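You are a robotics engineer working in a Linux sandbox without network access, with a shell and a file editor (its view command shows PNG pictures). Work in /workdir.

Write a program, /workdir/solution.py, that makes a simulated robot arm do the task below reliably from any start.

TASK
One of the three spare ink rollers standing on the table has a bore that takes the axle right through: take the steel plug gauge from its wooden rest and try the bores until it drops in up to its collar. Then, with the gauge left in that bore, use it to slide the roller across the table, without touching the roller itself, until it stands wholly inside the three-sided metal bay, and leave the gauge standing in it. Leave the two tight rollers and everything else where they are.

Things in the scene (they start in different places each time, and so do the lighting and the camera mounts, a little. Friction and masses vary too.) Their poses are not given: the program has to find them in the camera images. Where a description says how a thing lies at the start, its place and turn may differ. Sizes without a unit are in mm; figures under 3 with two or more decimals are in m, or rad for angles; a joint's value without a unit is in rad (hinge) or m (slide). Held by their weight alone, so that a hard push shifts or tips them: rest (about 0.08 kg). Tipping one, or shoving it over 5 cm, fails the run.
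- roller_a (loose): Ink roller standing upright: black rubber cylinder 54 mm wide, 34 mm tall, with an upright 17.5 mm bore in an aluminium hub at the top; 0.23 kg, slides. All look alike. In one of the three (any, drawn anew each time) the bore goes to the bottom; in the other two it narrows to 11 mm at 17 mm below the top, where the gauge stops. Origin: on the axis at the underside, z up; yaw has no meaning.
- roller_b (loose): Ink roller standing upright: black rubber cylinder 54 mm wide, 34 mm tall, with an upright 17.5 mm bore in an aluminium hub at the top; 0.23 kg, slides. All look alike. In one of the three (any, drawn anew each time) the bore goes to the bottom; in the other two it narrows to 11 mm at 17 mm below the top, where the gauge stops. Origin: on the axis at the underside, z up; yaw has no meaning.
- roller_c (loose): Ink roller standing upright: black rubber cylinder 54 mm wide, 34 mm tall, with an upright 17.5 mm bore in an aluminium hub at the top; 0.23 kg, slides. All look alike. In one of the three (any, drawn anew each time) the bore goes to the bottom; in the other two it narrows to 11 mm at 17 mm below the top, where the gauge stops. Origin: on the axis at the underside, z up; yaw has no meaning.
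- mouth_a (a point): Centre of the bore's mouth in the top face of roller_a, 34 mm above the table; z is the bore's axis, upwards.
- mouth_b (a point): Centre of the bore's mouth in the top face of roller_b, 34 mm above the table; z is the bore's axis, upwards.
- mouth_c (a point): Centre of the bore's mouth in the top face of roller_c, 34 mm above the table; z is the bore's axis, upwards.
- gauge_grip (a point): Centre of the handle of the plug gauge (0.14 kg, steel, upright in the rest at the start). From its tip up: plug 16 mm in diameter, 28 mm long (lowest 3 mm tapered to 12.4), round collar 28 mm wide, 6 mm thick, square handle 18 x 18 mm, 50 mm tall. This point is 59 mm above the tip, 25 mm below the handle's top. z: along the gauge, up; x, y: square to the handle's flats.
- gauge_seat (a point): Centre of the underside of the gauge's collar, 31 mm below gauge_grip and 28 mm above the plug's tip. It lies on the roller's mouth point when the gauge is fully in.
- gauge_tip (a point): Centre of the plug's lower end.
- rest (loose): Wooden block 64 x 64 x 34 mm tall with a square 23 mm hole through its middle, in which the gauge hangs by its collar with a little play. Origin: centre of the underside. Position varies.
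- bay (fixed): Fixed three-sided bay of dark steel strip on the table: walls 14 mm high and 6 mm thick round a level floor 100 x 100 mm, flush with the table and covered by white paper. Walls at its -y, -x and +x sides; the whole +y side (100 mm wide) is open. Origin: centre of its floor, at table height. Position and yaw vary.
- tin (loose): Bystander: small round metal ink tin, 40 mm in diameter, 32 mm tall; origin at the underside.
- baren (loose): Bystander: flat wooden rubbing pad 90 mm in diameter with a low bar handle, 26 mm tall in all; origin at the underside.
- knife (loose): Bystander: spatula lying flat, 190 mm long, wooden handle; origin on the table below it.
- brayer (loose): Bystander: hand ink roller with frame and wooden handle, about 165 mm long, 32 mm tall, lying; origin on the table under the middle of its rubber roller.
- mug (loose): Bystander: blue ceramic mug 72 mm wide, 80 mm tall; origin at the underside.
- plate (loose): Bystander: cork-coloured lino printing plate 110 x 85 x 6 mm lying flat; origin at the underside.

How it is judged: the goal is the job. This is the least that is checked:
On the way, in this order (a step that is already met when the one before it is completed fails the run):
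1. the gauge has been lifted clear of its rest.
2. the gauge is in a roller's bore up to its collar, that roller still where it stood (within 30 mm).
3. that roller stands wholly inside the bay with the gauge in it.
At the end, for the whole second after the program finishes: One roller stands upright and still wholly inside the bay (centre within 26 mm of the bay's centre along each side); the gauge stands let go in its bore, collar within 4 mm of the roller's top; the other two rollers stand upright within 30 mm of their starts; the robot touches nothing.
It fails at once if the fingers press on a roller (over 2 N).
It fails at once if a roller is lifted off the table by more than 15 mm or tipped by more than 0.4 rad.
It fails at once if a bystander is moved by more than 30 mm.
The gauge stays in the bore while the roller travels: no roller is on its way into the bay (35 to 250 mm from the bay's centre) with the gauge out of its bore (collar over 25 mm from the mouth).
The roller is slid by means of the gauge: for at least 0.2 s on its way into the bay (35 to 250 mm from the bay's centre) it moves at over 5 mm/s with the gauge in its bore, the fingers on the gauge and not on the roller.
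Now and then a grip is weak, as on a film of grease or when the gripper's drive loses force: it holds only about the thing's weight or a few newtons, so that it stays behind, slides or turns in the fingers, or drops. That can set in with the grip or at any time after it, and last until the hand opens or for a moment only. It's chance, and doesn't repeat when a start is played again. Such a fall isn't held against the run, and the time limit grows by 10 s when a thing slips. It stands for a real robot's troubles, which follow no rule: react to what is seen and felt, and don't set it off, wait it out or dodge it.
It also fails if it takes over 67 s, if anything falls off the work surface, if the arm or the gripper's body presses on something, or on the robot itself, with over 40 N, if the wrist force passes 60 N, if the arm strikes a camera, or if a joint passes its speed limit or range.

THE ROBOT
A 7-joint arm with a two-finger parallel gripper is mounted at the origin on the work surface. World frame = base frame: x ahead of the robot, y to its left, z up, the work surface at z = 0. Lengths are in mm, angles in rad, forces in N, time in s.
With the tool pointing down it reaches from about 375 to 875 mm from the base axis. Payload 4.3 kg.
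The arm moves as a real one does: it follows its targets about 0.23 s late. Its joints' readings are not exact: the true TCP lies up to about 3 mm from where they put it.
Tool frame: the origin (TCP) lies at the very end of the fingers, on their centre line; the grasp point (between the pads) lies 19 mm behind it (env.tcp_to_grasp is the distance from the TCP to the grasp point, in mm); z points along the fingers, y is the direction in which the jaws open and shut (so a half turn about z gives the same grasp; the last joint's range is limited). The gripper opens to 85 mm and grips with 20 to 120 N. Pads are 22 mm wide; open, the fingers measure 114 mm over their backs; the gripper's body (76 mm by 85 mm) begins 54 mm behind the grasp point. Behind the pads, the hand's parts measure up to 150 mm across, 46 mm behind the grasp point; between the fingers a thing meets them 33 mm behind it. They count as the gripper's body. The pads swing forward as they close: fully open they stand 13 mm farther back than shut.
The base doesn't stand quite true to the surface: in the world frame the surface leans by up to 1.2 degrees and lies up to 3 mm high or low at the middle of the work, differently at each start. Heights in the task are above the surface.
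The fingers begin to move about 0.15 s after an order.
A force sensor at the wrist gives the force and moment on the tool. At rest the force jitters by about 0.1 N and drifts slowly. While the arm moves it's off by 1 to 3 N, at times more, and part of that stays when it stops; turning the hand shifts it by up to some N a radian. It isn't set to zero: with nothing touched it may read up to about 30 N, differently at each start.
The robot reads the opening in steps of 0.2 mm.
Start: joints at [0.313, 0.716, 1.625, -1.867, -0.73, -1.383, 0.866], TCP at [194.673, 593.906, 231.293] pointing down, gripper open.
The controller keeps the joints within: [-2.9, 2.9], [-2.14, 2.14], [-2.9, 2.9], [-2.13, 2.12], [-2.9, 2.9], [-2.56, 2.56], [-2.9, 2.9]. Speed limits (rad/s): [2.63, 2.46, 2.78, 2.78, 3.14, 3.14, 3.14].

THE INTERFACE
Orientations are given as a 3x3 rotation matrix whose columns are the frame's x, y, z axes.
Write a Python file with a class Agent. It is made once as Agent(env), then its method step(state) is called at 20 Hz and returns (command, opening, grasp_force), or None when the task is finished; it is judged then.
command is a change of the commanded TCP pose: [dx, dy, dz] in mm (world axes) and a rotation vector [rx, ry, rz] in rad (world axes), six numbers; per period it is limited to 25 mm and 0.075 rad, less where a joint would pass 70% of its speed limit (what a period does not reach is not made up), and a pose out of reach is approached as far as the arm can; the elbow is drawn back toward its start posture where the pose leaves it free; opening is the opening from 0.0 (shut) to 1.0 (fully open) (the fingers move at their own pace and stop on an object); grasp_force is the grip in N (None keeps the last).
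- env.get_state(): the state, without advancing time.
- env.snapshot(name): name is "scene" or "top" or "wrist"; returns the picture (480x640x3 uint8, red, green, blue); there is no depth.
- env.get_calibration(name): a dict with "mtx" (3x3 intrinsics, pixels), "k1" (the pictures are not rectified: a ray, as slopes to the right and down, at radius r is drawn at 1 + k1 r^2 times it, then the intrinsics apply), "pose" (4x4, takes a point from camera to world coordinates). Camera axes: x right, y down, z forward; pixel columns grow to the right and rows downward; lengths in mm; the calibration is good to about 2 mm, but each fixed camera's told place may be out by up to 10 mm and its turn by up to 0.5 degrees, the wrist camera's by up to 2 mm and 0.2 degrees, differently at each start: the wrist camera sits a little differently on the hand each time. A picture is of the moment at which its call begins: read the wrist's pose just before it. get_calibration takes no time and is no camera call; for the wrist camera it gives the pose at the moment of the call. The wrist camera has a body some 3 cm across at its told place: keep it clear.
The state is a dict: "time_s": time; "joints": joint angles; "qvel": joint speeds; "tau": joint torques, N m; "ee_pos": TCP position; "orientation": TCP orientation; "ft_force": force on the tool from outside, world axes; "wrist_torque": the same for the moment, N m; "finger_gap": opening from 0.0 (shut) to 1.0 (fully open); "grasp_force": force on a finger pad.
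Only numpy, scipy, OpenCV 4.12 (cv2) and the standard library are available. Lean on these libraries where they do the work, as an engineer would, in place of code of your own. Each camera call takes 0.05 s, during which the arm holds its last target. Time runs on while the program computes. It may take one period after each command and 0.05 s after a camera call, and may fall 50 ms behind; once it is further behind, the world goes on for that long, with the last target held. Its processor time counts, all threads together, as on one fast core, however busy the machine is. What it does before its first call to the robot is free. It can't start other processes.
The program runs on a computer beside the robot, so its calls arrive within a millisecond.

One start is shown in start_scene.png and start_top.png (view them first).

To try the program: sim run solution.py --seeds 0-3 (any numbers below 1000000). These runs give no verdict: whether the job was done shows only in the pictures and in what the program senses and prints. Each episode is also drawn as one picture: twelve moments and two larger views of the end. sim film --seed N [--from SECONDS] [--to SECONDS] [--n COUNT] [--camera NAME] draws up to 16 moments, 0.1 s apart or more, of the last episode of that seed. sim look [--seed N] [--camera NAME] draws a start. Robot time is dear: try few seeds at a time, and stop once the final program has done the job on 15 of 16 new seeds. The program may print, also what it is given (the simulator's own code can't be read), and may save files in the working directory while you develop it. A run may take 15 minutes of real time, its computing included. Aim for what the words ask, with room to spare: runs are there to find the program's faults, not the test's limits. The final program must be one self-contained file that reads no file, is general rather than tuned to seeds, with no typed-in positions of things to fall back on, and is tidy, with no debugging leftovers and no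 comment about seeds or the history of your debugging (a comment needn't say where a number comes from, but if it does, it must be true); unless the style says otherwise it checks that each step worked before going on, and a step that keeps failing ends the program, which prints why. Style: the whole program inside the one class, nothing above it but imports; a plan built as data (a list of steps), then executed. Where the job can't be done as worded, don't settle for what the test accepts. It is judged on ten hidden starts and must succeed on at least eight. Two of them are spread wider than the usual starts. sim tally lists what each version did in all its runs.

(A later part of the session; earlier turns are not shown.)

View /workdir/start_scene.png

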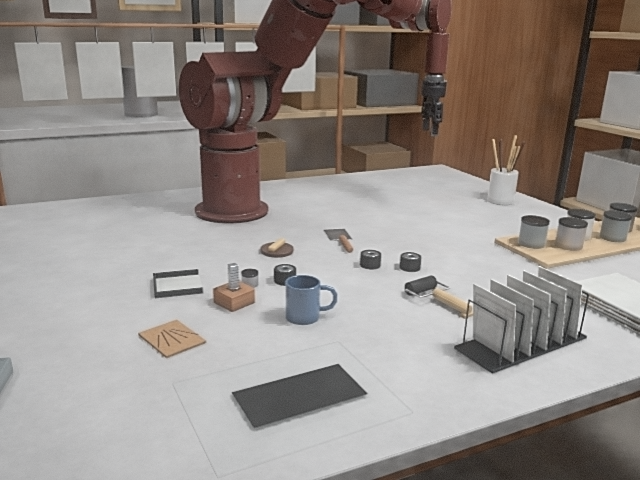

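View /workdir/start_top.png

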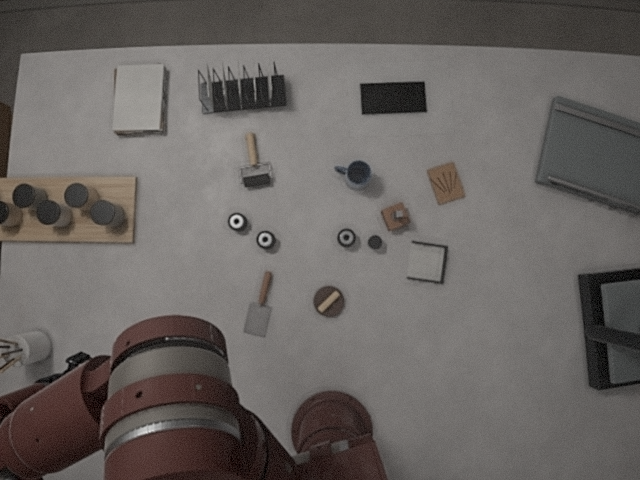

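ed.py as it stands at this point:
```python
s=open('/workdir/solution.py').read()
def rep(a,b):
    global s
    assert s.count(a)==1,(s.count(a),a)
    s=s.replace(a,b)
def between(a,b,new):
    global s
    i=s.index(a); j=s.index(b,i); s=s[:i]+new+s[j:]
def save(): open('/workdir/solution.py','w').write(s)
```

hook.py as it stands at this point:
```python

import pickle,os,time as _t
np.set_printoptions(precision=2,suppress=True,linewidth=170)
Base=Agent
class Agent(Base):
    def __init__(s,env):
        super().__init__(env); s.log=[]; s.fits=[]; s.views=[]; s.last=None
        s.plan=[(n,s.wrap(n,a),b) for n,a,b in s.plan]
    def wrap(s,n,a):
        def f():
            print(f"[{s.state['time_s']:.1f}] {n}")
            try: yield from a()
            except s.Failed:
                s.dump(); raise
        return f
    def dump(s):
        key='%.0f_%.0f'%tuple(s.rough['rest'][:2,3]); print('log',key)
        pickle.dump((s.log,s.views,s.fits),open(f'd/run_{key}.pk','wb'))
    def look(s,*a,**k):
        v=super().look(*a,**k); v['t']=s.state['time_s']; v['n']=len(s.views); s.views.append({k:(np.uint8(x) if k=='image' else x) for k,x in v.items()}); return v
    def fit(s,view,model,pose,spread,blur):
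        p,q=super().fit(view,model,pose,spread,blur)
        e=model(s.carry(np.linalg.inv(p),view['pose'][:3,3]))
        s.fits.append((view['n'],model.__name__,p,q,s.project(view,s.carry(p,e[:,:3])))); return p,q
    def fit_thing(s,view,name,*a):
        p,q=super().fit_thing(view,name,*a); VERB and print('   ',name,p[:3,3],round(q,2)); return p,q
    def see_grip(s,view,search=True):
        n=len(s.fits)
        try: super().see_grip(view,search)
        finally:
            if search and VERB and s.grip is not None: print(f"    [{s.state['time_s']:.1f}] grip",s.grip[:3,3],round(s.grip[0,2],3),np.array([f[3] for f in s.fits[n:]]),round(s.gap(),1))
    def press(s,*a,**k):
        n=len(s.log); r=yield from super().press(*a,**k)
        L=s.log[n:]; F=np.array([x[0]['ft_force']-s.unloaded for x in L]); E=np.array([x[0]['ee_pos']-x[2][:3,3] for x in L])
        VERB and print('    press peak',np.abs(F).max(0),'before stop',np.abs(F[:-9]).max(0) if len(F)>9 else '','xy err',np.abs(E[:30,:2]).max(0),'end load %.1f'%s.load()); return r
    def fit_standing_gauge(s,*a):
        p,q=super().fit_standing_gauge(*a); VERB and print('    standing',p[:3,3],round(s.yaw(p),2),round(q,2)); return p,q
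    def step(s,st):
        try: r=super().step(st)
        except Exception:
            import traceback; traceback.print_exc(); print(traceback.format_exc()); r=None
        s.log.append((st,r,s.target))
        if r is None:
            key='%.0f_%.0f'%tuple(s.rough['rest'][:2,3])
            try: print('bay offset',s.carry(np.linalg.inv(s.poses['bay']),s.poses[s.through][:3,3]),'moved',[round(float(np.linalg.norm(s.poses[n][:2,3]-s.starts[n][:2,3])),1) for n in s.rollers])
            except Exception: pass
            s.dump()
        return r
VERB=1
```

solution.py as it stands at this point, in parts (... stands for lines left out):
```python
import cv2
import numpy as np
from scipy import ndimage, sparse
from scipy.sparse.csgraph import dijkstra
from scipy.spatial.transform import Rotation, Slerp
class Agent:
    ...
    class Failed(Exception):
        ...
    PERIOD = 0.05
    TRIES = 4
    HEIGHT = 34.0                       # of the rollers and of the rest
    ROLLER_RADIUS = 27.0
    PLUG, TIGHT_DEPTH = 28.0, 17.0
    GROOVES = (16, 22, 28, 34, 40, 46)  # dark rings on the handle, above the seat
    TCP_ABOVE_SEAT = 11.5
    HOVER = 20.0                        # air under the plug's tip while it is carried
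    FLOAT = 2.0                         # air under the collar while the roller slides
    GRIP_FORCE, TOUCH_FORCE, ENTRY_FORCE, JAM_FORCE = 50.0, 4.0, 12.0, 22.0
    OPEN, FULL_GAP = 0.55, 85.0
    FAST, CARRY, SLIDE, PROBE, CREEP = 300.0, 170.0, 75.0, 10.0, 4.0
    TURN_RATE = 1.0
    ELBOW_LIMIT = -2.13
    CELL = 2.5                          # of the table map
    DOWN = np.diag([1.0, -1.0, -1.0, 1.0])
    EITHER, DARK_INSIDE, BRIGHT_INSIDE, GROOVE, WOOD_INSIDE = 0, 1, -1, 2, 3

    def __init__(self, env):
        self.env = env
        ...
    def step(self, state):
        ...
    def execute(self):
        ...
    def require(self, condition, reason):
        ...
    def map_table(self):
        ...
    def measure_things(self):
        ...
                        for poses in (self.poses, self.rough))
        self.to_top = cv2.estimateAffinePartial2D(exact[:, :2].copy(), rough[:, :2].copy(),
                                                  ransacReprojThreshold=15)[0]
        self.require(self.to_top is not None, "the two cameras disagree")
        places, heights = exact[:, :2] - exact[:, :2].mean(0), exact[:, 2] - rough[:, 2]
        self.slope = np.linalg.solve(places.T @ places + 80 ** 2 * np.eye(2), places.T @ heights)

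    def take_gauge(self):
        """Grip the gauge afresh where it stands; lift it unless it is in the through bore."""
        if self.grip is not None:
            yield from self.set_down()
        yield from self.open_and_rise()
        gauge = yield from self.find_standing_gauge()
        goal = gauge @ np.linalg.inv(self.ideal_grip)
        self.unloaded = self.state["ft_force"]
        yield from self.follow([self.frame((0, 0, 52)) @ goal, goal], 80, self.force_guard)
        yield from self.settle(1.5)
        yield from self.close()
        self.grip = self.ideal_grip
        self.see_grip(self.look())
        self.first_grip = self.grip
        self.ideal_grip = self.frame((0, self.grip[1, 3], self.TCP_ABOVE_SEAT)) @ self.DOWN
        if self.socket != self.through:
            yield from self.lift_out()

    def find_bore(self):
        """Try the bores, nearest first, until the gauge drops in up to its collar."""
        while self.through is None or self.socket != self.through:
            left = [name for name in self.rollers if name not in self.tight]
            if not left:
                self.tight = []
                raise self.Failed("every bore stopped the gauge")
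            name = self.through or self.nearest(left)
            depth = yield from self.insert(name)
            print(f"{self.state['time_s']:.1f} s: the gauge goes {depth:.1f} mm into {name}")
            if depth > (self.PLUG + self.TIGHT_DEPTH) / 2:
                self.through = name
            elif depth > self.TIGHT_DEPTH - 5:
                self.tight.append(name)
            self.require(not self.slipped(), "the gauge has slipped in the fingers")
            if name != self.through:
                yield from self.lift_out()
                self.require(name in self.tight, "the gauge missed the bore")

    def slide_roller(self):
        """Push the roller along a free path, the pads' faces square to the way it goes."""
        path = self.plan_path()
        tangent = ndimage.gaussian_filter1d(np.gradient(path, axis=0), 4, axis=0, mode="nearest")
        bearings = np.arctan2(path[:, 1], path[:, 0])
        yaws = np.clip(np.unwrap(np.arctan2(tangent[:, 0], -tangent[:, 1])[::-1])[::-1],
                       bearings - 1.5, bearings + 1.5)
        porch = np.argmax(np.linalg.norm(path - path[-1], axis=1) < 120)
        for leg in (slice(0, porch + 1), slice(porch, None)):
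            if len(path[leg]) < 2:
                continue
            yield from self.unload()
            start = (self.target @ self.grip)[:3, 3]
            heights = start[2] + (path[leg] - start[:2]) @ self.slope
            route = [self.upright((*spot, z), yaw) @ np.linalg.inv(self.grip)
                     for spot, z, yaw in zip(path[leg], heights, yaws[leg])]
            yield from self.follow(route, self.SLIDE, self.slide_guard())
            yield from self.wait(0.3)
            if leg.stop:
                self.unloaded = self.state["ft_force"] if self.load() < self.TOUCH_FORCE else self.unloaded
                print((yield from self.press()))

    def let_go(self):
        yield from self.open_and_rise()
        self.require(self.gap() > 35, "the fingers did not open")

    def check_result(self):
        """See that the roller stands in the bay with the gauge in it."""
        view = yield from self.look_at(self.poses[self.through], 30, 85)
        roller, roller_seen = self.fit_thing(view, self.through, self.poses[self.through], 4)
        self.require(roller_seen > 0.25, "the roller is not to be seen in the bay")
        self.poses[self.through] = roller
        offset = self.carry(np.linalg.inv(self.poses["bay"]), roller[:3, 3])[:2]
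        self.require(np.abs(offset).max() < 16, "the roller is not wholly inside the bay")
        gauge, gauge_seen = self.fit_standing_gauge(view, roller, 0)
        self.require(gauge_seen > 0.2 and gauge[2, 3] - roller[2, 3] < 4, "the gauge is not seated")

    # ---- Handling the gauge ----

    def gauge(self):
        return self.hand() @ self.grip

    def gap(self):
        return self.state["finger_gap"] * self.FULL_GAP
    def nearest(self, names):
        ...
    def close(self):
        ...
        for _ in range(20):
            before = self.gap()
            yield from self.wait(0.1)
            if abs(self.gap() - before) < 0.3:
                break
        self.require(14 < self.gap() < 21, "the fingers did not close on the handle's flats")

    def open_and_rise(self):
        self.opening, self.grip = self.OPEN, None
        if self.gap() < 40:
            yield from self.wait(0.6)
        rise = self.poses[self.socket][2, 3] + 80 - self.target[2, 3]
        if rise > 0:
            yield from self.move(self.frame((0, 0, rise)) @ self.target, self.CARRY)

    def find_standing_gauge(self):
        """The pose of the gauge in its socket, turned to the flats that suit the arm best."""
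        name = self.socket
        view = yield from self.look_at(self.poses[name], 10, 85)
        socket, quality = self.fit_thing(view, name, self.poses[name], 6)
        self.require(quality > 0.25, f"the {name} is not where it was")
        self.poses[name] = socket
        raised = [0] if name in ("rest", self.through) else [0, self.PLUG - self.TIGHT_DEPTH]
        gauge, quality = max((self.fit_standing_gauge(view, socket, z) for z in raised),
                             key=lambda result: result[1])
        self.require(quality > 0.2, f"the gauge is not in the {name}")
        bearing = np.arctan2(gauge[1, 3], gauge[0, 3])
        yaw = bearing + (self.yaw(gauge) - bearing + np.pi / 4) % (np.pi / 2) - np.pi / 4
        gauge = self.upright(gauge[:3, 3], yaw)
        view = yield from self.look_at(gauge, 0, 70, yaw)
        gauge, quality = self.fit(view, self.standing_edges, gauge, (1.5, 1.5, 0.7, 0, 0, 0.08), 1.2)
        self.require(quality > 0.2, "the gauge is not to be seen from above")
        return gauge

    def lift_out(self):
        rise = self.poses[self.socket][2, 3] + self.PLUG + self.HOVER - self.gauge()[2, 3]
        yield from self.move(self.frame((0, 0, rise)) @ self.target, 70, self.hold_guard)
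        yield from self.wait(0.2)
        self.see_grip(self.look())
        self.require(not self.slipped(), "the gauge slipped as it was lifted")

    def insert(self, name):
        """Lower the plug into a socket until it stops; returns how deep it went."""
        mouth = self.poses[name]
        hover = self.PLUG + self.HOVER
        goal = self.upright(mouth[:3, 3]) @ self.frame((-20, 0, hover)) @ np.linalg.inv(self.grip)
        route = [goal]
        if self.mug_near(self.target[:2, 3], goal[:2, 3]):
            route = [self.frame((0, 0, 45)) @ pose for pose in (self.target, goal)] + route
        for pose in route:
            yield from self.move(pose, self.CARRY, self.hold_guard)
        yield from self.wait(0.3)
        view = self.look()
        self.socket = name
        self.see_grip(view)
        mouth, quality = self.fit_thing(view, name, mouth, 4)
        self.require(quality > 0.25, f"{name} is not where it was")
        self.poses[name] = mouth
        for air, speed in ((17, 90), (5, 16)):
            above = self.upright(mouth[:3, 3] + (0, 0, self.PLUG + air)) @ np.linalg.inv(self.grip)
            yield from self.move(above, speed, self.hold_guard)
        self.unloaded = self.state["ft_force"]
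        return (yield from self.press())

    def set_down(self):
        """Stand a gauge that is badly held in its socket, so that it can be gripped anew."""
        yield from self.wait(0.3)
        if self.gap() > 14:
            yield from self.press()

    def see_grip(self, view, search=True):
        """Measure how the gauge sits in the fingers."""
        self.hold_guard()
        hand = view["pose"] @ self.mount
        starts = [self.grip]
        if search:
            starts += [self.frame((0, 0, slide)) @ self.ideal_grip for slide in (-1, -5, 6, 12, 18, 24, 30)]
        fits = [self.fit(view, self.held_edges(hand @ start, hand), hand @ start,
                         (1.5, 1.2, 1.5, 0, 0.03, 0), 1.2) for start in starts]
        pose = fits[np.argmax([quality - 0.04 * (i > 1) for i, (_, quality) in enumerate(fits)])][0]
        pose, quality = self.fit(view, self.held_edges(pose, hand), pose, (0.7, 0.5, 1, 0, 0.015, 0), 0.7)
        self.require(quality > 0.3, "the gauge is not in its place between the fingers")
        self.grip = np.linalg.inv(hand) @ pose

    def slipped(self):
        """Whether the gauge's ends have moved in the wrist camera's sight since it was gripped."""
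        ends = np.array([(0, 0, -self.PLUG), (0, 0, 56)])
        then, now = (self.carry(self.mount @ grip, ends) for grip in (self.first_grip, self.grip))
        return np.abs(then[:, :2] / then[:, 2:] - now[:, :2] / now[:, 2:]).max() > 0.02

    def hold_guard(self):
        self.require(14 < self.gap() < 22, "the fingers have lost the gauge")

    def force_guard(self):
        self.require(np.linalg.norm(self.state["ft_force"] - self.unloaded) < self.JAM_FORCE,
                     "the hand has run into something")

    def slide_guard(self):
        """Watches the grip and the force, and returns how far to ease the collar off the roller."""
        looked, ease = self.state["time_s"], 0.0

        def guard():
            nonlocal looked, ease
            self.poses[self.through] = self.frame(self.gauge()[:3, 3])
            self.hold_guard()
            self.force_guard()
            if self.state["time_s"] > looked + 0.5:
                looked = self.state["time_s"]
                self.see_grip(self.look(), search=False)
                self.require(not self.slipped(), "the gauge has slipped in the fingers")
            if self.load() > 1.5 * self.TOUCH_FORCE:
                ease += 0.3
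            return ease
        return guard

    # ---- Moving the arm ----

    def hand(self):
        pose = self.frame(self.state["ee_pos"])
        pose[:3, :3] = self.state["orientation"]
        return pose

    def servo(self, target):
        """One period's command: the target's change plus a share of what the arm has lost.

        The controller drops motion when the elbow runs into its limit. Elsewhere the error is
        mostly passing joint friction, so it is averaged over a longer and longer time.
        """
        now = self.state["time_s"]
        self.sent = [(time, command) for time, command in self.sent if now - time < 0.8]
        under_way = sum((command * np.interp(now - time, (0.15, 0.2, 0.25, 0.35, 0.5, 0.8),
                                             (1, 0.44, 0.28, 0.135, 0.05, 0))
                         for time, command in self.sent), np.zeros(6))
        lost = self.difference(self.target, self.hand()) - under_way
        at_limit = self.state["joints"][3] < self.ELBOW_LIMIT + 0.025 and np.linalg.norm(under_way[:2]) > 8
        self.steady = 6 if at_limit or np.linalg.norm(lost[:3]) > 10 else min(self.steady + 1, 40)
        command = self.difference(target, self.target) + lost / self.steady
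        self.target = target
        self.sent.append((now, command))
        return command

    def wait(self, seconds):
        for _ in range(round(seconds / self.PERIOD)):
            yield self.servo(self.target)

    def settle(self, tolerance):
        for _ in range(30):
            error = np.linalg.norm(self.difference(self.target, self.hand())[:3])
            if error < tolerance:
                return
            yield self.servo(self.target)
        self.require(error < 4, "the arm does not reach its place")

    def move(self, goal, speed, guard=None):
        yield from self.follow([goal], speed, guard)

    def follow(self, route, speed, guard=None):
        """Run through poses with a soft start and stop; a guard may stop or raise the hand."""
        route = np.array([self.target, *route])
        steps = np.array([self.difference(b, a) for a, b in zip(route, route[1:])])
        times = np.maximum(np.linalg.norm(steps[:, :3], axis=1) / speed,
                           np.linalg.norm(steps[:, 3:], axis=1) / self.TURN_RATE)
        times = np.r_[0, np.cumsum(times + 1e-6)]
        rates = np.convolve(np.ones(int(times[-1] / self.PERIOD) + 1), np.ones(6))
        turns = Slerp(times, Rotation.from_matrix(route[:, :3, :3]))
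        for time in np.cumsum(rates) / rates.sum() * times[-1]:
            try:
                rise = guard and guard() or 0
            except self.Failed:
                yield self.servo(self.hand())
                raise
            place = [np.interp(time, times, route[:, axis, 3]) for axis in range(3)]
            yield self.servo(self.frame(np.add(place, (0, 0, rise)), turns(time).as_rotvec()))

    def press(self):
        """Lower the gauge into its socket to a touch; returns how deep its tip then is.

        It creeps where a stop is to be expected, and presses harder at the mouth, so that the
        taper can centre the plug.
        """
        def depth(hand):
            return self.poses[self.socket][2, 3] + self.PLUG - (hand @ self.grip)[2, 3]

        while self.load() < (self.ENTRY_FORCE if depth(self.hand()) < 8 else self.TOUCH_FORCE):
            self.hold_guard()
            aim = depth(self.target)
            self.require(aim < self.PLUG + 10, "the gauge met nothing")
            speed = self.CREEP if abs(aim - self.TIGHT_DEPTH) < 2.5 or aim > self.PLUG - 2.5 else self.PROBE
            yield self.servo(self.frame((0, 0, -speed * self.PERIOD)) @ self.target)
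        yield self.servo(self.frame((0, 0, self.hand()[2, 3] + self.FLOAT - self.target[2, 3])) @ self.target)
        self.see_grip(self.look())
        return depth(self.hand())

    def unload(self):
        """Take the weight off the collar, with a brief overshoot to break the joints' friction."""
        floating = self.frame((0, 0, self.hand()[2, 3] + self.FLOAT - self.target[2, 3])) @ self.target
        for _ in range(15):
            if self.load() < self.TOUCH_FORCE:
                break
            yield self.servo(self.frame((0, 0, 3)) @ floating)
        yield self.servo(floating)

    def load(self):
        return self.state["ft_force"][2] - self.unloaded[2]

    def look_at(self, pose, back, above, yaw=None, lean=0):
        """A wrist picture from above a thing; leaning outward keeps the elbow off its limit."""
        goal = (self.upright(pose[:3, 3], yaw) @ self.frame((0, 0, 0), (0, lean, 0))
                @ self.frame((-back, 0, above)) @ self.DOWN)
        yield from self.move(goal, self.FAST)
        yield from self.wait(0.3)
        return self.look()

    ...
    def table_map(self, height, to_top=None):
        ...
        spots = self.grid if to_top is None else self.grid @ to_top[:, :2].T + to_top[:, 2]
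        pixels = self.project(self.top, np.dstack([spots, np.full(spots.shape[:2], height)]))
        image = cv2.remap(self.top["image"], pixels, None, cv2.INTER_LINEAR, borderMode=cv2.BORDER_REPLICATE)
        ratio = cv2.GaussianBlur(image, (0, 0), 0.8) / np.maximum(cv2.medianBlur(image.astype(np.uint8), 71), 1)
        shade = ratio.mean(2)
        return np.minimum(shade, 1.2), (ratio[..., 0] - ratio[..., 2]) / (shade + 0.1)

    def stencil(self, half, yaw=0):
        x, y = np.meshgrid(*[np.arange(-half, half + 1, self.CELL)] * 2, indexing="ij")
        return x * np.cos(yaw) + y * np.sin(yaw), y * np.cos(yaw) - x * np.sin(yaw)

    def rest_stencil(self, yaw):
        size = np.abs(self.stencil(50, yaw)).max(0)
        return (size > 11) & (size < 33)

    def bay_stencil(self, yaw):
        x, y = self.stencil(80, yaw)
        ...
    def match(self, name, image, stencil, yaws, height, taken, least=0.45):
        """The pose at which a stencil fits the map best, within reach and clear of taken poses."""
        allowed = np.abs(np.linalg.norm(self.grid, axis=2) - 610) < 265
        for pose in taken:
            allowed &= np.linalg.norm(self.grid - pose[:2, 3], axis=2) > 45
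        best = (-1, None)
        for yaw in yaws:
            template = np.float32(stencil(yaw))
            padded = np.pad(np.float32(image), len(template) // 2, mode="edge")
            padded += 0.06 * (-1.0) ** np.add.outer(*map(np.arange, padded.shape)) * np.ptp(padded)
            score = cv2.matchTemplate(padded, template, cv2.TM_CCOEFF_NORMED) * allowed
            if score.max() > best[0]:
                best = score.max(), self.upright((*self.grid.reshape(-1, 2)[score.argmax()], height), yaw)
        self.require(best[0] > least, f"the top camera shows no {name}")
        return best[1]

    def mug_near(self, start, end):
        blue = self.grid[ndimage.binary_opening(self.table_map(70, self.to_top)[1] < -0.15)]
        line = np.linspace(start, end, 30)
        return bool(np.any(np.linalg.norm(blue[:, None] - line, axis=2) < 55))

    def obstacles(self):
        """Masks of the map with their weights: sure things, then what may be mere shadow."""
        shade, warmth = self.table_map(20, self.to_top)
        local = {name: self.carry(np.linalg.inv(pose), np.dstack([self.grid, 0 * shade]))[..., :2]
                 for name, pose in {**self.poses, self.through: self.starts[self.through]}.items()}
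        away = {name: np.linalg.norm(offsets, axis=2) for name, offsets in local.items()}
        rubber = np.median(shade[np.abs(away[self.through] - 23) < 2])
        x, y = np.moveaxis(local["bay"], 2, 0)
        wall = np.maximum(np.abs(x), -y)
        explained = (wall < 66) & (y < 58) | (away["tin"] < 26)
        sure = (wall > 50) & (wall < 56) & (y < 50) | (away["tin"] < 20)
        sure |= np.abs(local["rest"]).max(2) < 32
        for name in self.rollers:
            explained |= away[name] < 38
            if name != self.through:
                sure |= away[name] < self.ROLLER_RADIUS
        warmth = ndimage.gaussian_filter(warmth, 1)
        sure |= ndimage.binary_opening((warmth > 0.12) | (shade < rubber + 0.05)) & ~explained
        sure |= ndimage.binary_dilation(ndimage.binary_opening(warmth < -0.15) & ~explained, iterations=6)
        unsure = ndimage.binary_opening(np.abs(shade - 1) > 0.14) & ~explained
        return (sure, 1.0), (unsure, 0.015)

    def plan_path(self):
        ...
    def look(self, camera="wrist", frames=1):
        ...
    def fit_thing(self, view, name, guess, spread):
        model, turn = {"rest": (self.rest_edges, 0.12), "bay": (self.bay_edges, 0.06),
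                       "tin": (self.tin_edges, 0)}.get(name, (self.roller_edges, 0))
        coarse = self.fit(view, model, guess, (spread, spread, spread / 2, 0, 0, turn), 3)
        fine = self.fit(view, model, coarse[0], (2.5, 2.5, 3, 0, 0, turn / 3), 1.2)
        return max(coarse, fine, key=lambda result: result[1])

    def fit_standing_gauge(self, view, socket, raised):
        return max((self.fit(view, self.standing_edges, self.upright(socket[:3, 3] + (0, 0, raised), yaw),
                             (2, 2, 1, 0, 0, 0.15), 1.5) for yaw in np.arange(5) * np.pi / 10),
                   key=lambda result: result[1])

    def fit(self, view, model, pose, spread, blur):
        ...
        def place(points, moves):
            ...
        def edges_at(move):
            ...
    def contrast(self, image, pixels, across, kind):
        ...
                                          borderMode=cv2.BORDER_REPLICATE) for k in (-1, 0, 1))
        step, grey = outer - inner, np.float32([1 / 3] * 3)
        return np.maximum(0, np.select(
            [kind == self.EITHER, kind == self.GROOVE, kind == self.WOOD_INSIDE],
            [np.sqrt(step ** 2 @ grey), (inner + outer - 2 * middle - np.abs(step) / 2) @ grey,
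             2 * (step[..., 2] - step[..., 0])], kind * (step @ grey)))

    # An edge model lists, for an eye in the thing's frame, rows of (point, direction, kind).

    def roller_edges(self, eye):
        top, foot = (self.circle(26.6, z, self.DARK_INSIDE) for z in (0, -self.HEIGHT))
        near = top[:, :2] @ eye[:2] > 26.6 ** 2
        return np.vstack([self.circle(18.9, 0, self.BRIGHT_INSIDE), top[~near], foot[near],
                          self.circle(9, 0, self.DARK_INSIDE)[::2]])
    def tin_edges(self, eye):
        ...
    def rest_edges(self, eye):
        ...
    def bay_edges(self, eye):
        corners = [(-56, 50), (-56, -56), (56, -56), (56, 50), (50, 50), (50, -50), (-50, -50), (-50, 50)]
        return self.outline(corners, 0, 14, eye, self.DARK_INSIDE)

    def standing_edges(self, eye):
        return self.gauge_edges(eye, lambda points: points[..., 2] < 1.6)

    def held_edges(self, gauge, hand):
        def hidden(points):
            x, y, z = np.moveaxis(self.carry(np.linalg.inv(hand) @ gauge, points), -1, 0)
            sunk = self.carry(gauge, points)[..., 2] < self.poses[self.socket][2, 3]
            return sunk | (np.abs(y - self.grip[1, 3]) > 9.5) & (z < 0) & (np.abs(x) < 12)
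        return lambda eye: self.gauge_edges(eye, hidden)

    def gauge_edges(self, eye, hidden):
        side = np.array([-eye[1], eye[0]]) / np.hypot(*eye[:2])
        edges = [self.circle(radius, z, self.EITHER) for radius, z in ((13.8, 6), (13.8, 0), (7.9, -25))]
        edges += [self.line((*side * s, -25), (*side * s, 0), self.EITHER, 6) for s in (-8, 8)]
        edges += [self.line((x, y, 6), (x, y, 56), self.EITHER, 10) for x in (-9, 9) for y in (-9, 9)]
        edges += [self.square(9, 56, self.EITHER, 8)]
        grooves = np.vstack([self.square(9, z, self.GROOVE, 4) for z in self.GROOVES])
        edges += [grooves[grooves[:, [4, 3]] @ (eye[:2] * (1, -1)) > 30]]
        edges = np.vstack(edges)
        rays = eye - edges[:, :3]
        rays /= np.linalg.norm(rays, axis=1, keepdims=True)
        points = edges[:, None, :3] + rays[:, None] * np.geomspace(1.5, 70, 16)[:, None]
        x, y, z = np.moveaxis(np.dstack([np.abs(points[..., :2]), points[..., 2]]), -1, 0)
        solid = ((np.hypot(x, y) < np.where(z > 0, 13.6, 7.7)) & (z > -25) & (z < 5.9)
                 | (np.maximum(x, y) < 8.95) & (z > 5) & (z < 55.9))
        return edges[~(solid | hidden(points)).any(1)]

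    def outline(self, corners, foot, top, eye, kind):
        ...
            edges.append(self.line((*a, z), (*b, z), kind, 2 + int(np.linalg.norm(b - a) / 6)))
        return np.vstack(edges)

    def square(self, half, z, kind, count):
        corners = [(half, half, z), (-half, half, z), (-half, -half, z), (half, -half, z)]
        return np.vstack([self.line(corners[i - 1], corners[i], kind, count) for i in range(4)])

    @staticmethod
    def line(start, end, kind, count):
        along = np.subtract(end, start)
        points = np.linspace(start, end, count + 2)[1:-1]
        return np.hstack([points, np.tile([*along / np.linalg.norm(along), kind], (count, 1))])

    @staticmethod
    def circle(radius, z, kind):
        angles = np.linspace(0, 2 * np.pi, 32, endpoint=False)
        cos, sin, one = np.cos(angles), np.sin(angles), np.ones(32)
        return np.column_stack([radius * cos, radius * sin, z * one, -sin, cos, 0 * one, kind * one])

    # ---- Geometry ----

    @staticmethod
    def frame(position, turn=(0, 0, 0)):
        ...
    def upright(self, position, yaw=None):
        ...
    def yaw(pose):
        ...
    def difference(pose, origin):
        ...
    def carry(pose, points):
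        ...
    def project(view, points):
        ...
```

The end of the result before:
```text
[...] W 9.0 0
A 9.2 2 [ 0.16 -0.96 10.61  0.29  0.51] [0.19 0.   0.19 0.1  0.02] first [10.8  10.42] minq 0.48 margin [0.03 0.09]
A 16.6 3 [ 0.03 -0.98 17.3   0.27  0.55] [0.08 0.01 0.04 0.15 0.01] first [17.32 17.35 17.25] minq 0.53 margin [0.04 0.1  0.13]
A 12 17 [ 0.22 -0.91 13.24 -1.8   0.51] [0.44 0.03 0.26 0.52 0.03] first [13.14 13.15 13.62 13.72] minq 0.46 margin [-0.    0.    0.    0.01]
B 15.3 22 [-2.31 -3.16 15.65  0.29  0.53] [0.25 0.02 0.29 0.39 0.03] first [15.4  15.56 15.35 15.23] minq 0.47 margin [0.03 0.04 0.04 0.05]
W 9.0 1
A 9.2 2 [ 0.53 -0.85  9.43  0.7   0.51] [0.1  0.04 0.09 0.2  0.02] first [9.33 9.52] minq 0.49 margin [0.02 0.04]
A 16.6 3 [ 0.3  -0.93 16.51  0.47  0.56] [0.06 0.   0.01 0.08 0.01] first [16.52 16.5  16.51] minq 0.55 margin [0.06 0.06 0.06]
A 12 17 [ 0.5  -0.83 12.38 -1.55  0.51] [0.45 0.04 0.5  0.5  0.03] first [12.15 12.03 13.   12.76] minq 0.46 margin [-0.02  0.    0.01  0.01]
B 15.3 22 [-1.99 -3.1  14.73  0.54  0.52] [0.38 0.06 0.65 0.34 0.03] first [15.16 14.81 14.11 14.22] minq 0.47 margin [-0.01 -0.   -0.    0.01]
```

```bash
cd /workdir; python3 - <<'E'
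from ed import *
rep("HOVER = 20.0                        # air under the plug's tip while it is carried","HOVER = 52.0                        # carries the tip over the mug, or a sagging gauge over the rollers")
rep("FAST, CARRY, SLIDE, PROBE, CREEP = 300.0, 170.0, 75.0, 10.0, 4.0","""FAST, CARRY, SLIDE = 300.0, 180.0, 90.0
    PROBING = ((3, 5, 13, 14.5, 19, 20, 24.5, 26), (9, 13, 13, 7, 7, 12, 12, 4))    # depths, speeds""")
rep("    TURN_RATE = 1.0\n","    TURN_RATE = 1.2\n    SLANT = 1.0                         # between hand and gauge when a fallen gauge is picked up\n")
between("    def take_gauge(","    def find_bore(",'''    def take_gauge(self):
        """Grip the gauge afresh where it stands; lift it unless it is in the through bore."""
        if self.grip is not None:
            yield from self.set_down()
        yield from self.open_and_rise()
        gauge = yield from self.find_standing_gauge()
        if gauge is None:
            yield from self.stand_gauge_up()
            gauge = yield from self.find_standing_gauge()
            self.require(gauge is not None, "the fallen gauge did not get back into the rest")
        goal = gauge @ np.linalg.inv(self.ideal_grip)
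        self.unloaded = self.state["ft_force"]
        yield from self.follow([self.frame((0, 0, 52)) @ goal, goal], 80, self.force_guard)
        yield from self.settle(1.5)
        yield from self.close()
        self.grip = self.ideal_grip
        self.measure_grip(self.look())
        self.first_grip = self.grip
        self.ideal_grip = self.frame((0, self.grip[1, 3], self.TCP_ABOVE_SEAT)) @ self.DOWN
        if self.socket != self.through:
            yield from self.lift_out()

''')
between("    def slide_roller(","    def let_go(",'''    def slide_roller(self):
        """Push the roller along a free path, the pads' faces square to the way it goes.

        Shortly before the bay the collar is seated once more, as the table is not quite level.
        """
        path = self.plan_path()
        tangent = ndimage.gaussian_filter1d(np.gradient(path, axis=0), 4, axis=0, mode="nearest")
        bearings = np.arctan2(path[:, 1], path[:, 0])
        yaws = np.clip(np.unwrap(np.arctan2(tangent[:, 0], -tangent[:, 1])[::-1])[::-1],
                       bearings - 1.4, bearings + 1.4)
        porch = np.argmax(np.linalg.norm(path - path[-1], axis=1) < 120)
        if porch > 0:
            yield from self.push(path[:porch + 1], yaws[:porch + 1])
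            if self.load() < self.TOUCH_FORCE:
                self.unloaded = self.state["ft_force"]
            yield from self.press()
            self.require(not self.slipped(), "the gauge has slipped in the fingers")
            self.poses[self.through] = self.frame(self.gauge()[:3, 3])
        yield from self.push(path[porch:], yaws[porch:])

''')
between("    def check_result(","    # ---- Handling",'''    def check_result(self):
        """See that the roller stands in the bay with the gauge in it."""
        gauge = yield from self.find_standing_gauge()
        self.require(gauge is not None and self.socket == self.through, "the gauge is not in the roller")
        roller = self.poses[self.through]
        self.require(gauge[2, 3] - roller[2, 3] < 4, "the gauge is not seated")
        offset = self.carry(np.linalg.inv(self.poses["bay"]), roller[:3, 3])[:2]
        self.require(np.abs(offset).max() < 16, "the roller is not wholly inside the bay")

''')
between("    def open_and_rise(","    def force_guard(",'''    def open_and_rise(self):
        self.opening, self.grip = self.OPEN, None
        if self.gap() < 40:
            yield from self.wait(0.5)
        rise = self.poses[self.socket][2, 3] + 80 - self.target[2, 3]
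        if rise > 0:
            yield from self.move(self.frame((0, 0, rise)) @ self.target, self.CARRY)

    def find_standing_gauge(self):
        """The gauge's pose in the nearest socket, turned to the flats that suit the arm, or None."""
        name = self.nearest(["rest", *self.rollers])
        if np.linalg.norm(self.poses[name][:2, 3] - self.hand()[:2, 3]) > 60:
            return None
        view = yield from self.look_at(self.poses[name], 5, 80)
        socket, quality = self.fit_thing(view, name, self.poses[name], 5)
        self.require(quality > 0.3 and abs(socket[2, 3] - self.poses[name][2, 3]) < 7,
                     f"the {name} is not where it was")
        self.poses[name] = socket
        raised = [0] if name in ("rest", self.through) else [0, self.PLUG - self.TIGHT_DEPTH]
        gauge, _ = self.best(self.fit(view, self.standing_edges, self.upright(socket[:3, 3] + (0, 0, z), yaw),
                                      (2, 2, 1, 0, 0, 0.15), 1.5)
                             for z in raised for yaw in np.arange(5) * np.pi / 10)
        bearing = np.arctan2(gauge[1, 3], gauge[0, 3])
        yaw = bearing + (self.yaw(gauge) - bearing + np.pi / 4) % (np.pi / 2) - np.pi / 4
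        gauge = self.upright(gauge[:3, 3], yaw)
        view = yield from self.look_at(gauge, -8, 70, yaw)
        gauge, _ = self.best(self.fit(view, self.standing_edges, gauge @ self.frame((0, 0, 0), (0, 0, turn)),
                                      (1.5, 1.5, 0.7, 0, 0, 0.06), 1.2) for turn in (-0.1, 0, 0.1))
        if np.median(self.groove_contrast(view, gauge)) < 4:
            return None
        self.socket = name
        return gauge

    def find_fallen_gauge(self):
        """The pose of a gauge that lies on the table, x upward, found by its handle's grooves."""
        table = self.poses[self.socket][2, 3] - self.HEIGHT
        centre = self.hand()[:2, 3]
        for spot in (centre, centre + (0, 150), centre - (0, 150), centre + (110, 0), centre - (110, 0)):
            view = yield from self.look_at(self.frame((*spot, table)), 25, 170)
            spots = np.stack(np.meshgrid(*[np.arange(-160, 160, 0.8)] * 2, indexing="ij"), -1) + spot
            pixels = self.project(view, np.dstack([spots, np.full(spots.shape[:2], table + 20)]))
            flat = cv2.remap(view["image"].mean(2), pixels, None, cv2.INTER_LINEAR)
            lines = np.minimum(cv2.morphologyEx(flat, cv2.MORPH_BLACKHAT, np.ones((5, 5))), 25)

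            def comb(yaw):
                along, across = self.stencil(20, yaw, 0.8)
                return (np.abs(along % 6 - 3) < 0.9) & (np.abs(along) < 17) & (np.abs(across) < 8)

            _, cell, yaw = self.search(lines, comb, np.radians(range(0, 180, 8)), True)
            lying = [self.upright((*spots[cell], table + 11.5), yaw + half) @ self.frame((0, 0, 0), (0, -1.67, 0))
                     @ self.frame((0, 0, slide - 31)) for half in (0, np.pi) for slide in (-6, 0, 6)]
            gauge, _ = self.best(self.fit(view, self.lying_edges, pose, (1, 1.5, 1.5, 0.04, 0, 0), 1.2)
                                 for pose in lying)
            if self.groove_contrast(view, gauge).min() > 4:
                return gauge
        raise self.Failed("the gauge is nowhere to be seen")

    def stand_gauge_up(self):
        """Pick a fallen gauge up with the hand aslant, turn it upright and put it into the rest."""
        gauge = yield from self.find_fallen_gauge()
        grip = np.linalg.inv(self.frame((0, 0, 29)) @ self.frame((0, 0, 0), (0, self.SLANT, 0))
                             @ self.frame((0, self.ideal_grip[1, 3], -9)) @ self.DOWN)
        goal = gauge @ np.linalg.inv(grip)
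        yield from self.swing(self.frame((0, 0, 70)) @ goal)
        yield from self.wait(0.3)
        yield from self.settle(3)
        gauge, quality = self.fit(self.look(), self.lying_edges, gauge, (2, 2, 2, 0.03, 0, 0), 1.5)
        self.require(quality > 0.2, "the fallen gauge is out of sight")
        goal = gauge @ np.linalg.inv(grip)
        self.unloaded = self.state["ft_force"]
        yield from self.move(self.frame((0, 0, 12)) @ goal, 90, self.force_guard)
        yield from self.move(goal, 25, self.force_guard)
        yield from self.settle(1.5)
        yield from self.close()
        yield from self.move(self.frame((0, 0, 110)) @ goal, self.CARRY, self.hold_guard)
        rest = self.poses["rest"]
        yaw = np.arctan2(rest[1, 3], rest[0, 3]) - 1.5
        seated = self.upright(rest[:3, 3], yaw)
        yield from self.swing(self.frame((0, 0, 75)) @ seated @ np.linalg.inv(grip), self.hold_guard)
        yield from self.move(self.frame((0, 0, 38)) @ self.upright(rest[:3, 3], yaw) @ np.linalg.inv(grip), 90)
        yield from self.wait(0.3)
        view = self.look()
        hand = view["pose"] @ self.mount
        held, _ = self.fit(view, self.lying_edges, hand @ grip, (1.5, 1.5, 1.5, 0, 0.04, 0), 1.2)
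        rest, _ = self.fit_thing(view, "rest", rest, 3)
        goal = self.upright(rest[:3, 3] + (0, 0, 7), yaw) @ np.linalg.inv(held) @ hand
        self.unloaded = self.state["ft_force"]
        yield from self.move(self.frame((0, 0, 28)) @ goal, 40)
        yield from self.move(goal, 25, self.force_guard)
        yield from self.wait(0.2)
        self.opening, self.socket = self.OPEN, "rest"
        yield from self.wait(0.5)
        yield from self.move(self.frame((0, 0, 75)) @ self.target, self.CARRY)

    def lift_out(self):
        rise = self.poses[self.socket][2, 3] + self.PLUG + self.HOVER - self.gauge()[2, 3]
        yield from self.move(self.frame((0, 0, rise - 40)) @ self.target, 80, self.hold_guard)
        yield from self.wait(0.15)
        self.check_grip(self.look())
        self.require(not self.slipped(), "the gauge slipped as it was lifted")
        yield from self.move(self.frame((0, 0, 40)) @ self.target, self.CARRY, self.hold_guard)

    def insert(self, name):
        """Carry the gauge to a socket and lower it until it stops; returns how deep it went."""
        def above(air, back=0):
            return (self.upright(self.poses[name][:3, 3]) @ self.frame((-back, 0, self.PLUG + air))
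                    @ np.linalg.inv(self.grip))

        if name != self.socket:
            yield from self.move(above(self.HOVER, 6), self.CARRY, self.hold_guard)
        self.socket = name
        yield from self.wait(0.25)
        view = self.look()
        self.measure_grip(view, search=not self.grooves_in_place(view))
        mouth, quality = self.fit_thing(view, name, self.poses[name], 4)
        self.require(quality > 0.3, f"the {name} is not where it was")
        self.poses[name] = mouth
        for air, speed in ((15, 90), (3, 18)):
            yield from self.move(above(air), speed, self.hold_guard)
        self.unloaded = self.state["ft_force"]
        self.check_grip(self.look())
        return (yield from self.press())

    def set_down(self):
        """Stand a gauge that is badly held in its socket, so that it can be gripped anew."""
        grip, self.grip = self.grip, None
        if 14 < self.gap() < 22:
            self.grip = grip
            try:
                clear = self.gauge()[2, 3] - self.PLUG > self.poses[self.socket][2, 3]
                yield from self.insert(self.socket) if clear else self.press()
            except self.Failed as reason:
                print(f"while setting the gauge down: {reason}")

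    def push(self, path, yaws):
        """Slide the roller along a path, watching the grip and easing off if the collar presses."""
        yield from self.unload()
        start = (self.target @ self.grip)[:3, 3]
        looked, ease = self.state["time_s"], 0.0

        def height(spot):
            return start[2] + (spot - start[:2]) @ self.slope

        def guard():
            nonlocal looked, ease
            spot = self.gauge()[:2, 3]
            self.poses[self.through] = self.frame((*spot, height(spot) + ease - self.FLOAT))
            self.hold_guard()
            self.force_guard()
            if self.state["time_s"] > looked + 0.5:
                looked = self.state["time_s"]
                self.check_grip(self.look())
                self.require(not self.slipped(), "the gauge has slipped in the fingers")
            if self.load() > 1.5 * self.TOUCH_FORCE:
                ease += 0.4
            return ease

        yield from self.follow([self.upright((*spot, height(spot)), yaw) @ np.linalg.inv(self.grip)
                                for spot, yaw in zip(path, yaws)], self.SLIDE, guard)
        yield from self.wait(0.3)
        guard()

    def measure_grip(self, view, search=True):
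        """Measure how the gauge sits in the fingers; `search` allows for a long slide."""
        self.hold_guard()
        hand = view["pose"] @ self.mount
        starts = [hand @ self.grip]
        if search:
            starts += [hand @ self.frame((0, 0, slide)) @ self.ideal_grip for slide in np.arange(-5, 40, 3)]
        lowest = self.poses[self.socket][2, 3] - 6
        pose, _ = self.best(self.fit(view, self.held_edges(start), start, (1.5, 1.2, 1.5, 0, 0.03, 0), 1.2)
                            for i, start in enumerate(starts) if i == 0 or start[2, 3] > lowest)
        pose, quality = self.fit(view, self.held_edges(pose), pose, (0.7, 0.5, 1, 0, 0.015, 0), 0.7)
        self.require(quality > 0.3, "the gauge is not in its place between the fingers")
        self.grip = np.linalg.inv(hand) @ pose

    def check_grip(self, view):
        self.hold_guard()
        if not self.grooves_in_place(view):
            self.measure_grip(view)

    def grooves_in_place(self, view):
        contrast = self.groove_contrast(view, view["pose"] @ self.mount @ self.grip)
        return contrast.min() > max(4, 0.25 * contrast.max())

    def slipped(self):
        """Whether the gauge's ends have moved in the wrist camera's sight since it was gripped."""
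        ends = np.array([(0, 0, -self.PLUG), (0, 0, 56)])
        then, now = (self.carry(self.mount @ grip, ends) for grip in (self.first_grip, self.grip))
        return np.abs(then[:, :2] / then[:, 2:] - now[:, :2] / now[:, 2:]).max() > 0.02

    def hold_guard(self):
        self.require(14 < self.gap() < 22, "the fingers have lost the gauge")

''')
between("    def slide_guard(","    # ---- Moving","")
rep('''            speed = self.CREEP if abs(aim - self.TIGHT_DEPTH) < 2.5 or aim > self.PLUG - 2.5 else self.PROBE
            yield self.servo(self.frame((0, 0, -speed * self.PERIOD)) @ self.target)
''','''            yield self.servo(self.frame((0, 0, -np.interp(aim, *self.PROBING) * self.PERIOD)) @ self.target)
''')
rep('''        self.see_grip(self.look())
        return depth''','''        self.check_grip(self.look())
        return depth''')
rep('''    def follow(self''','''    def swing(self, goal, guard=None):
        """A move with a large turn, made the way round that the last joint has room for."""
        def lean_and_yaw(pose):
            axis = np.cross((0, 0, -1), pose[:3, 2])
            lean = axis / max(np.linalg.norm(axis), 1e-9) * np.arccos(np.clip(-pose[2, 2], -1, 1))
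            bearing = np.arctan2(pose[1, 3], pose[0, 3])
            yaw = self.yaw(self.frame((0, 0, 0), -lean) @ pose)
            return np.r_[pose[:3, 3], lean, bearing + (yaw - bearing + 2.3) % (2 * np.pi) - 2.3]

        stages = np.linspace(lean_and_yaw(self.target), lean_and_yaw(goal), 12)
        yield from self.follow([self.frame(stage[:3], stage[3:6]) @ self.upright((0, 0, 0), stage[6]) @ self.DOWN
                                for stage in stages[1:]], self.FAST, guard)

    def follow(self''')
rep("        yield from self.move(goal, self.FAST)\n        yield from self.wait(0.3)\n        return self.look()","        yield from self.swing(goal)\n        yield from self.wait(0.25)\n        return self.look()")
between("    def stencil(","    def rest_stencil",'''    def stencil(self, half, yaw=0, cell=CELL):
        steps = round(half / cell)
        x, y = np.mgrid[-steps:steps + 1, -steps:steps + 1] * cell
        return x * np.cos(yaw) + y * np.sin(yaw), y * np.cos(yaw) - x * np.sin(yaw)

''')
between("        best = (-1, None)","    def obstacles(",'''        score, cell, yaw = self.search(image, stencil, yaws, allowed)
        self.require(score > least, f"the top camera shows no {name}")
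        return self.upright((*self.grid[cell], height), yaw)

    @staticmethod
    def search(image, stencil, yaws, allowed):
        """The best correlation of a turned stencil with an image: score, cell and yaw."""
        padded = np.pad(image, len(stencil(0)) // 2, mode="edge")
        # A fine checker pattern keeps faint marks on blank areas from correlating well.
        padded = np.float32(padded + 0.06 * np.ptp(image) * (-1) ** np.indices(padded.shape).sum(0))
        found = []
        for yaw in yaws:
            score = cv2.matchTemplate(padded, np.float32(stencil(yaw)), cv2.TM_CCOEFF_NORMED) * allowed
            found.append((score.max(), np.unravel_index(score.argmax(), score.shape), yaw))
        return max(found)

''')
rep('''        fine = self.fit(view, model, coarse[0], (2.5, 2.5, 3, 0, 0, turn / 3), 1.2)
        return max(coarse, fine, key=lambda result: result[1])
''','''        return self.best([coarse, self.fit(view, model, coarse[0], (2.5, 2.5, 3, 0, 0, turn / 3), 1.2)])
''')
between("    def fit_standing_gauge(","    def fit(",'''    @staticmethod
    def best(fits):
        return max(fits, key=lambda result: result[1])

''')
rep('''    # An edge model lists''','''    def groove_contrast(self, view, gauge):
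        """How dark each groove shows on the handle's +x face, if the gauge has this pose."""
        points = np.array([[(9, y, z) for y in range(-6, 7)] for z in self.GROOVES])
        pixels, higher = (self.project(view, self.carry(gauge, points + (0, 0, z))) for z in (0, 1))
        across = (higher - pixels) / np.linalg.norm(higher - pixels, axis=2, keepdims=True)
        return np.max([np.median(self.contrast(view["image"], pixels + shift * across, 1.6 * across,
                                               np.array(self.GROOVE)), axis=1)
                       for shift in (-1, -0.5, 0, 0.5, 1)], axis=0)

    # An edge model lists''')
between("    def held_edges(","    def gauge_edges(",'''    def lying_edges(self, eye):
        return self.gauge_edges(eye, lambda points: False)

    def held_edges(self, gauge):
        """What the fingers leave in sight: the handle's front and top, the collar and the plug."""
        def model(eye):
            edges = self.gauge_edges(eye, lambda points:
                                     self.carry(gauge, points)[..., 2] < self.poses[self.socket][2, 3])
            x, z = edges[:, 0], edges[:, 2]
            return np.vstack([edges[(z < 0) | (z <= 6) & (x > 9)],
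                              self.line((9, 8.9, 6), (9, 8.9, 56), self.BRIGHT_INSIDE, 16),
                              self.line((9, -8.9, 56), (9, -8.9, 6), self.BRIGHT_INSIDE, 16),
                              *(self.line((x, -8, z), (x, 8, z), self.EITHER, 8) for x, z in ((9, 6), (9, 56), (-9, 56))),
                              *(self.line((9, -8, z), (9, 8, z), self.GROOVE, 8) for z in self.GROOVES)])
        return model

''')
save()
s=open('/workdir/hook.py').read()
i=s.index("    def see_grip"); j=s.index("    def press")
s=s[:i]+'''    def measure_grip(s,view,search=True):
        n=len(s.fits)
        try: super().measure_grip(view,search)
        finally:
            if VERB and s.grip is not None: print(f"    [{s.state['time_s']:.1f}] grip",s.grip[:3,3],round(s.grip[0,2],3),np.array([f[3] for f in s.fits[n:]]),round(s.gap(),1))
    def groove_contrast(s,v,g):
        c=super().groove_contrast(v,g)
        if VERB and (s.grip is None or c.min()<.4*c.max() or c.min()<12): print(f"    [{s.state['time_s']:.1f}] grooves",c.round(),g[:3,3])
        return c
'''+s[j:]
i=s.index("    def fit_standing_gauge"); j=s.index("    def step"); s=s[:i]+s[j:]
s=s.replace("print('    press peak',np.abs(F).max(0),'before stop',np.abs(F[:-9]).max(0) if len(F)>9 else '',","print('    press %.1f'%r,'before stop',np.abs(F[:-3]).max(0) if len(F)>3 else '',")
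open('/workdir/hook.py','w').write(s)
E
cat solution.py hook.py > dev.py; sim run dev.py --seeds 1-3
```

```text
seed 1: ran (46.35 s, 0.8 s of it while the program computed)
  peaks (forces smoothed over 0.04 s; joint_speed as a share of its limit): {'wrist_N': 28.28, 'joint_speed': 0.48}
  printed:
    [0.0] map the table
    [0.0] measure the things
        roller 3 [550.01 333.03  30.86] 0.71
        roller 1 [566.32 213.09  27.94] 0.72
        roller 2 [539.9  107.89  30.  ] 0.74
        tin [566.68 -52.17  37.85] 0.56
        bay [ 391.55 -209.79    4.26] 0.33
        rest [662.13 -84.24  30.52] 0.55
    [7.5] take the gauge
        rest [663.02 -84.46  32.82] 0.44
        [9.3] grooves [19. 31. 22. 33. 49. 38.] [663.25 -84.73  32.12]
        [11.2] grip [-0.93 -3.12 14.32] 0.0 [0.48 0.42 0.46 0.52 0.52 0.53] 17.4
    [12.8] find the through bore
        [14.6] grip [-0.58 -3.01 12.82] 0.011 [0.58 0.58] 17.4
        roller 2 [540.11 107.99  30.49] 0.67
        [18.9] grooves [0. 0. 0. 0. 2. 3.] [540.64 108.01  38.52]
        [18.9] grip [-0.15 -3.01  8.76] 0.013 [0.54 0.55 0.56 0.55 0.48 0.43 0.39 0.38 0.55] 17.2
        press 15.9 before stop [0.4  0.65 3.96] xy err [1.04 0.2 ] end load 25.8
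    18.9 s: the gauge goes 15.9 mm into roller 2
    log 658_-72
    18.9 s: 'find the through bore' failed: the gauge has slipped in the fingers
    [18.9] take the gauge
        press 16.1 before stop  xy err [0.51 0.02] end load 25.6
        roller 2 [540.16 107.78  31.16] 0.46
        [21.5] grooves [22. 38. 26. 44. 55. 29.] [541.41 107.57  41.9 ]
        [23.4] grip [-0.03 -3.02 11.05] -0.006 [0.6  0.59 0.59 0.59 0.58 0.48 0.42 0.39 0.38 0.59] 17.2
    [24.9] find the through bore
        [26.0] grip [-0.22 -3.01 10.69] 0.003 [0.59 0.59] 17.4
        roller 1 [565.93 216.67  29.93] 0.67
        press 26.0 before stop [1.27 0.56 0.73] xy err [0.31 0.69] end load 4.0
    30.9 s: the gauge goes 26.0 mm into roller 1
    [30.9] slide the roller
        [31.7] grooves [ 44.  87.  88.  95. 143. 129.] [565.92 218.45  36.5 ]
        [39.2] grooves [  0.   0.  58.  86. 105.  99.] [ 436.41 -101.26   34.16]
        [39.2] grip [ 1.47 -3.13 11.56] -0.048 [0.51 0.41 0.51 0.51 0.52] 17.4
        press 32.2 before stop [1.56 1.12 0.92] xy err [3.33 2.63] end load 4.2
        [41.7] grooves [ 48.  78.  58. 120. 104. 126.] [ 390.34 -209.89   35.64]
    [41.7] let go
    [42.9] check the result
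        roller 1 [ 391.7  -208.82   33.49] 0.47
        [45.0] grooves [26. 38. 26. 41. 64. 37.] [ 390.57 -209.81   33.55]
    45.0 s: done, roller 1 stands in the bay
    bay offset [ 0.21  0.96 29.23] moved [456.6, 0.3, 0.0]
    log 658_-72
seed 2: ran (41.23 s, 0.88 s of it while the program computed)
  peaks (forces smoothed over 0.04 s; joint_speed as a share of its limit): {'wrist_N': 24.07, 'joint_speed': 0.48}
  printed:
    [0.0] map the table
    [0.0] measure the things
        roller 3 [586.83 373.51  35.11] 0.76
        roller 2 [601.83 242.67  33.94] 0.76
        roller 1 [605.15  33.82  29.61] 0.76
        tin [601.71 -39.55  37.48] 0.63
        bay [ 501.42 -255.93   -5.95] 0.6
        rest [ 668.18 -176.91   29.99] 0.68
    [7.2] take the gauge
        rest [ 668.13 -177.04   30.17] 0.58
        [8.9] grooves [51. 68. 51. 72. 87. 59.] [ 668.13 -176.89   29.73]
        [10.7] grip [-0.14 -1.31 12.67] -0.009 [0.59 0.54 0.59 0.62 0.62 0.62] 17.4
        [11.8] grooves [0. 0. 1. 1. 3. 0.] [ 668.49 -176.07   68.33]
        [11.8] grip [ 2.26 -1.31 36.82] -0.022 [0.32 0.26 0.26 0.32 0.32 0.35 0.24 0.36 0.4  0.48 0.5  0.52 0.52 0.47 0.42 0.4  0.53] 16.7
    log 678_-175
    11.8 s: 'take the gauge' failed: the gauge slipped as it was lifted
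    [11.8] take the gauge
        press 30.9 before stop [0.46 0.85 2.14] xy err [0.91 1.7 ] end load 12.6
        rest [ 668.08 -176.04   30.33] 0.61
        [17.7] grooves [47. 43. 48. 51. 73. 70.] [ 671.03 -175.87   29.82]
        [19.6] grip [-0.44 -1.33 13.33] -0.012 [0.61 0.54 0.6  0.61 0.63 0.64] 17.4
    [21.1] find the through bore
        [22.9] grip [-0.59 -1.4  13.47] -0.011 [0.57 0.57] 17.4
        roller 1 [605.26  34.09  30.07] 0.72
        press 27.0 before stop [0.81 0.7  0.84] xy err [0.16 0.18] end load 14.7
    28.1 s: the gauge goes 27.0 mm into roller 1
    [28.1] slide the roller
        [28.8] grooves [0. 0. 0. 0. 0. 0.] [604.41  34.99  33.32]
        [28.8] grip [-0.45 -1.34 16.08] -0.024 [0.61 0.44 0.54 0.61 0.61 0.64 0.61] 17.2
        press 31.4 before stop [1.48 1.21 1.97] xy err [0.94 2.69] end load 16.2
    [36.8] let go
    [37.9] check the result
        roller 1 [ 502.26 -254.12   25.16] 0.44
        [39.9] grooves [27. 60. 64. 63. 88. 61.] [ 501.37 -256.36   25.48]
    39.9 s: done, roller 1 stands in the bay
    bay offset [ 0.96  1.75 31.11] moved [305.8, 0.0, 0.0]
    log 678_-175
seed 3: ran (41.75 s, 0.6 s of it while the program computed)
  peaks (forces smoothed over 0.04 s; joint_speed as a share of its limit): {'wrist_N': 28.15, 'joint_speed': 0.61}
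  printed:
    [0.0] map the table
    [0.0] measure the things
        roller 3 [580.34 265.99  31.72] 0.74
        roller 2 [536.11 136.84  28.1 ] 0.77
        roller 1 [496.6   14.54  26.29] 0.77
        tin [555.05 -63.8   35.62] 0.65
        bay [ 388.47 -289.38   -9.34] 0.5
        rest [ 682.73 -102.29   30.59] 0.56
    [7.8] take the gauge
        rest [ 684.04 -102.64   33.51] 0.5
        [9.3] grooves [38. 48. 42. 52. 58. 48.] [ 683.17 -102.51   33.51]
        [11.2] grip [-0.66 -1.57 13.61] -0.018 [0.54 0.49 0.53 0.54 0.56 0.56] 17.4
    [12.7] find the through bore
        [14.5] grip [-0.58 -1.62 13.79] -0.023 [0.52 0.53] 17.4
        roller 1 [497.05  14.93  27.11] 0.63
        press 16.4 before stop [1.76 2.57 2.32] xy err [0.75 0.46] end load 15.0
    18.4 s: the gauge goes 16.4 mm into roller 1
        [21.0] grip [-0.44 -1.56 13.48] -0.021 [0.58 0.58] 17.4
        roller 2 [535.9  137.39  28.5 ] 0.71
        press 26.6 before stop [0.71 0.71 0.64] xy err [0.43 0.16] end load 15.5
    26.1 s: the gauge goes 26.6 mm into roller 2
    [26.1] slide the roller
        [26.9] grooves [ 15.  64.  66.  56.  55. 100.] [535.24 139.26  32.17]
        [26.9] grip [-1.21 -1.69 16.11] -0.036 [0.5  0.42 0.5  0.51 0.5  0.52 0.4  0.5 ] 17.4
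        [27.5] grooves [12. 50. 62. 57. 55. 85.] [535.91 137.84  31.52]
        [27.5] grip [-0.91 -1.68 15.8 ] -0.038 [0.47 0.4  0.43 0.47 0.47 0.47 0.47 0.47] 17.4
        [28.0] grooves [17. 52. 73. 57. 59. 87.] [552.23 128.75  29.88]
        [28.0] grip [-1.05 -1.72 16.01] -0.039 [0.48 0.39 0.44 0.48 0.49 0.51 0.36 0.49] 17.4
        [28.5] grooves [ 9. 56. 63. 58. 59. 90.] [577.15 106.56  29.94]
        [28.5] grip [-0.98 -1.68 15.96] -0.039 [0.49 0.22 0.44 0.47 0.48 0.5  0.48] 17.4
        [29.0] grooves [27. 58. 65. 59. 62. 98.] [593.42  73.14  29.8 ]
        [32.3] grooves [ 49.  72.  73. 132. 101. 110.] [ 546.55 -162.46   27.22]
        [32.9] grooves [ 42.  67.  70. 125. 102. 112.] [ 504.01 -170.54   27.09]
        press 31.4 before stop [1.57 1.35 0.96] xy err [0.86 0.62] end load 27.4
    [37.2] let go
    [38.3] check the result
        roller 2 [ 388.94 -288.84   23.96] 0.44
        [40.4] grooves [17. 25. 44. 37. 39. 55.] [ 389.84 -290.17   23.75]
    40.4 s: done, roller 2 stands in the bay
    bay offset [ 0.39  0.61 33.3 ] moved [0.6, 450.4, 0.0]
    log 688_-110
seed 1 drawn, picture: /workdir/pics/film_13_1.png
seed 2 drawn, picture: /workdir/pics/film_13_2.png
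seed 3 drawn, picture: /workdir/pics/film_13_3.png
3 run
```

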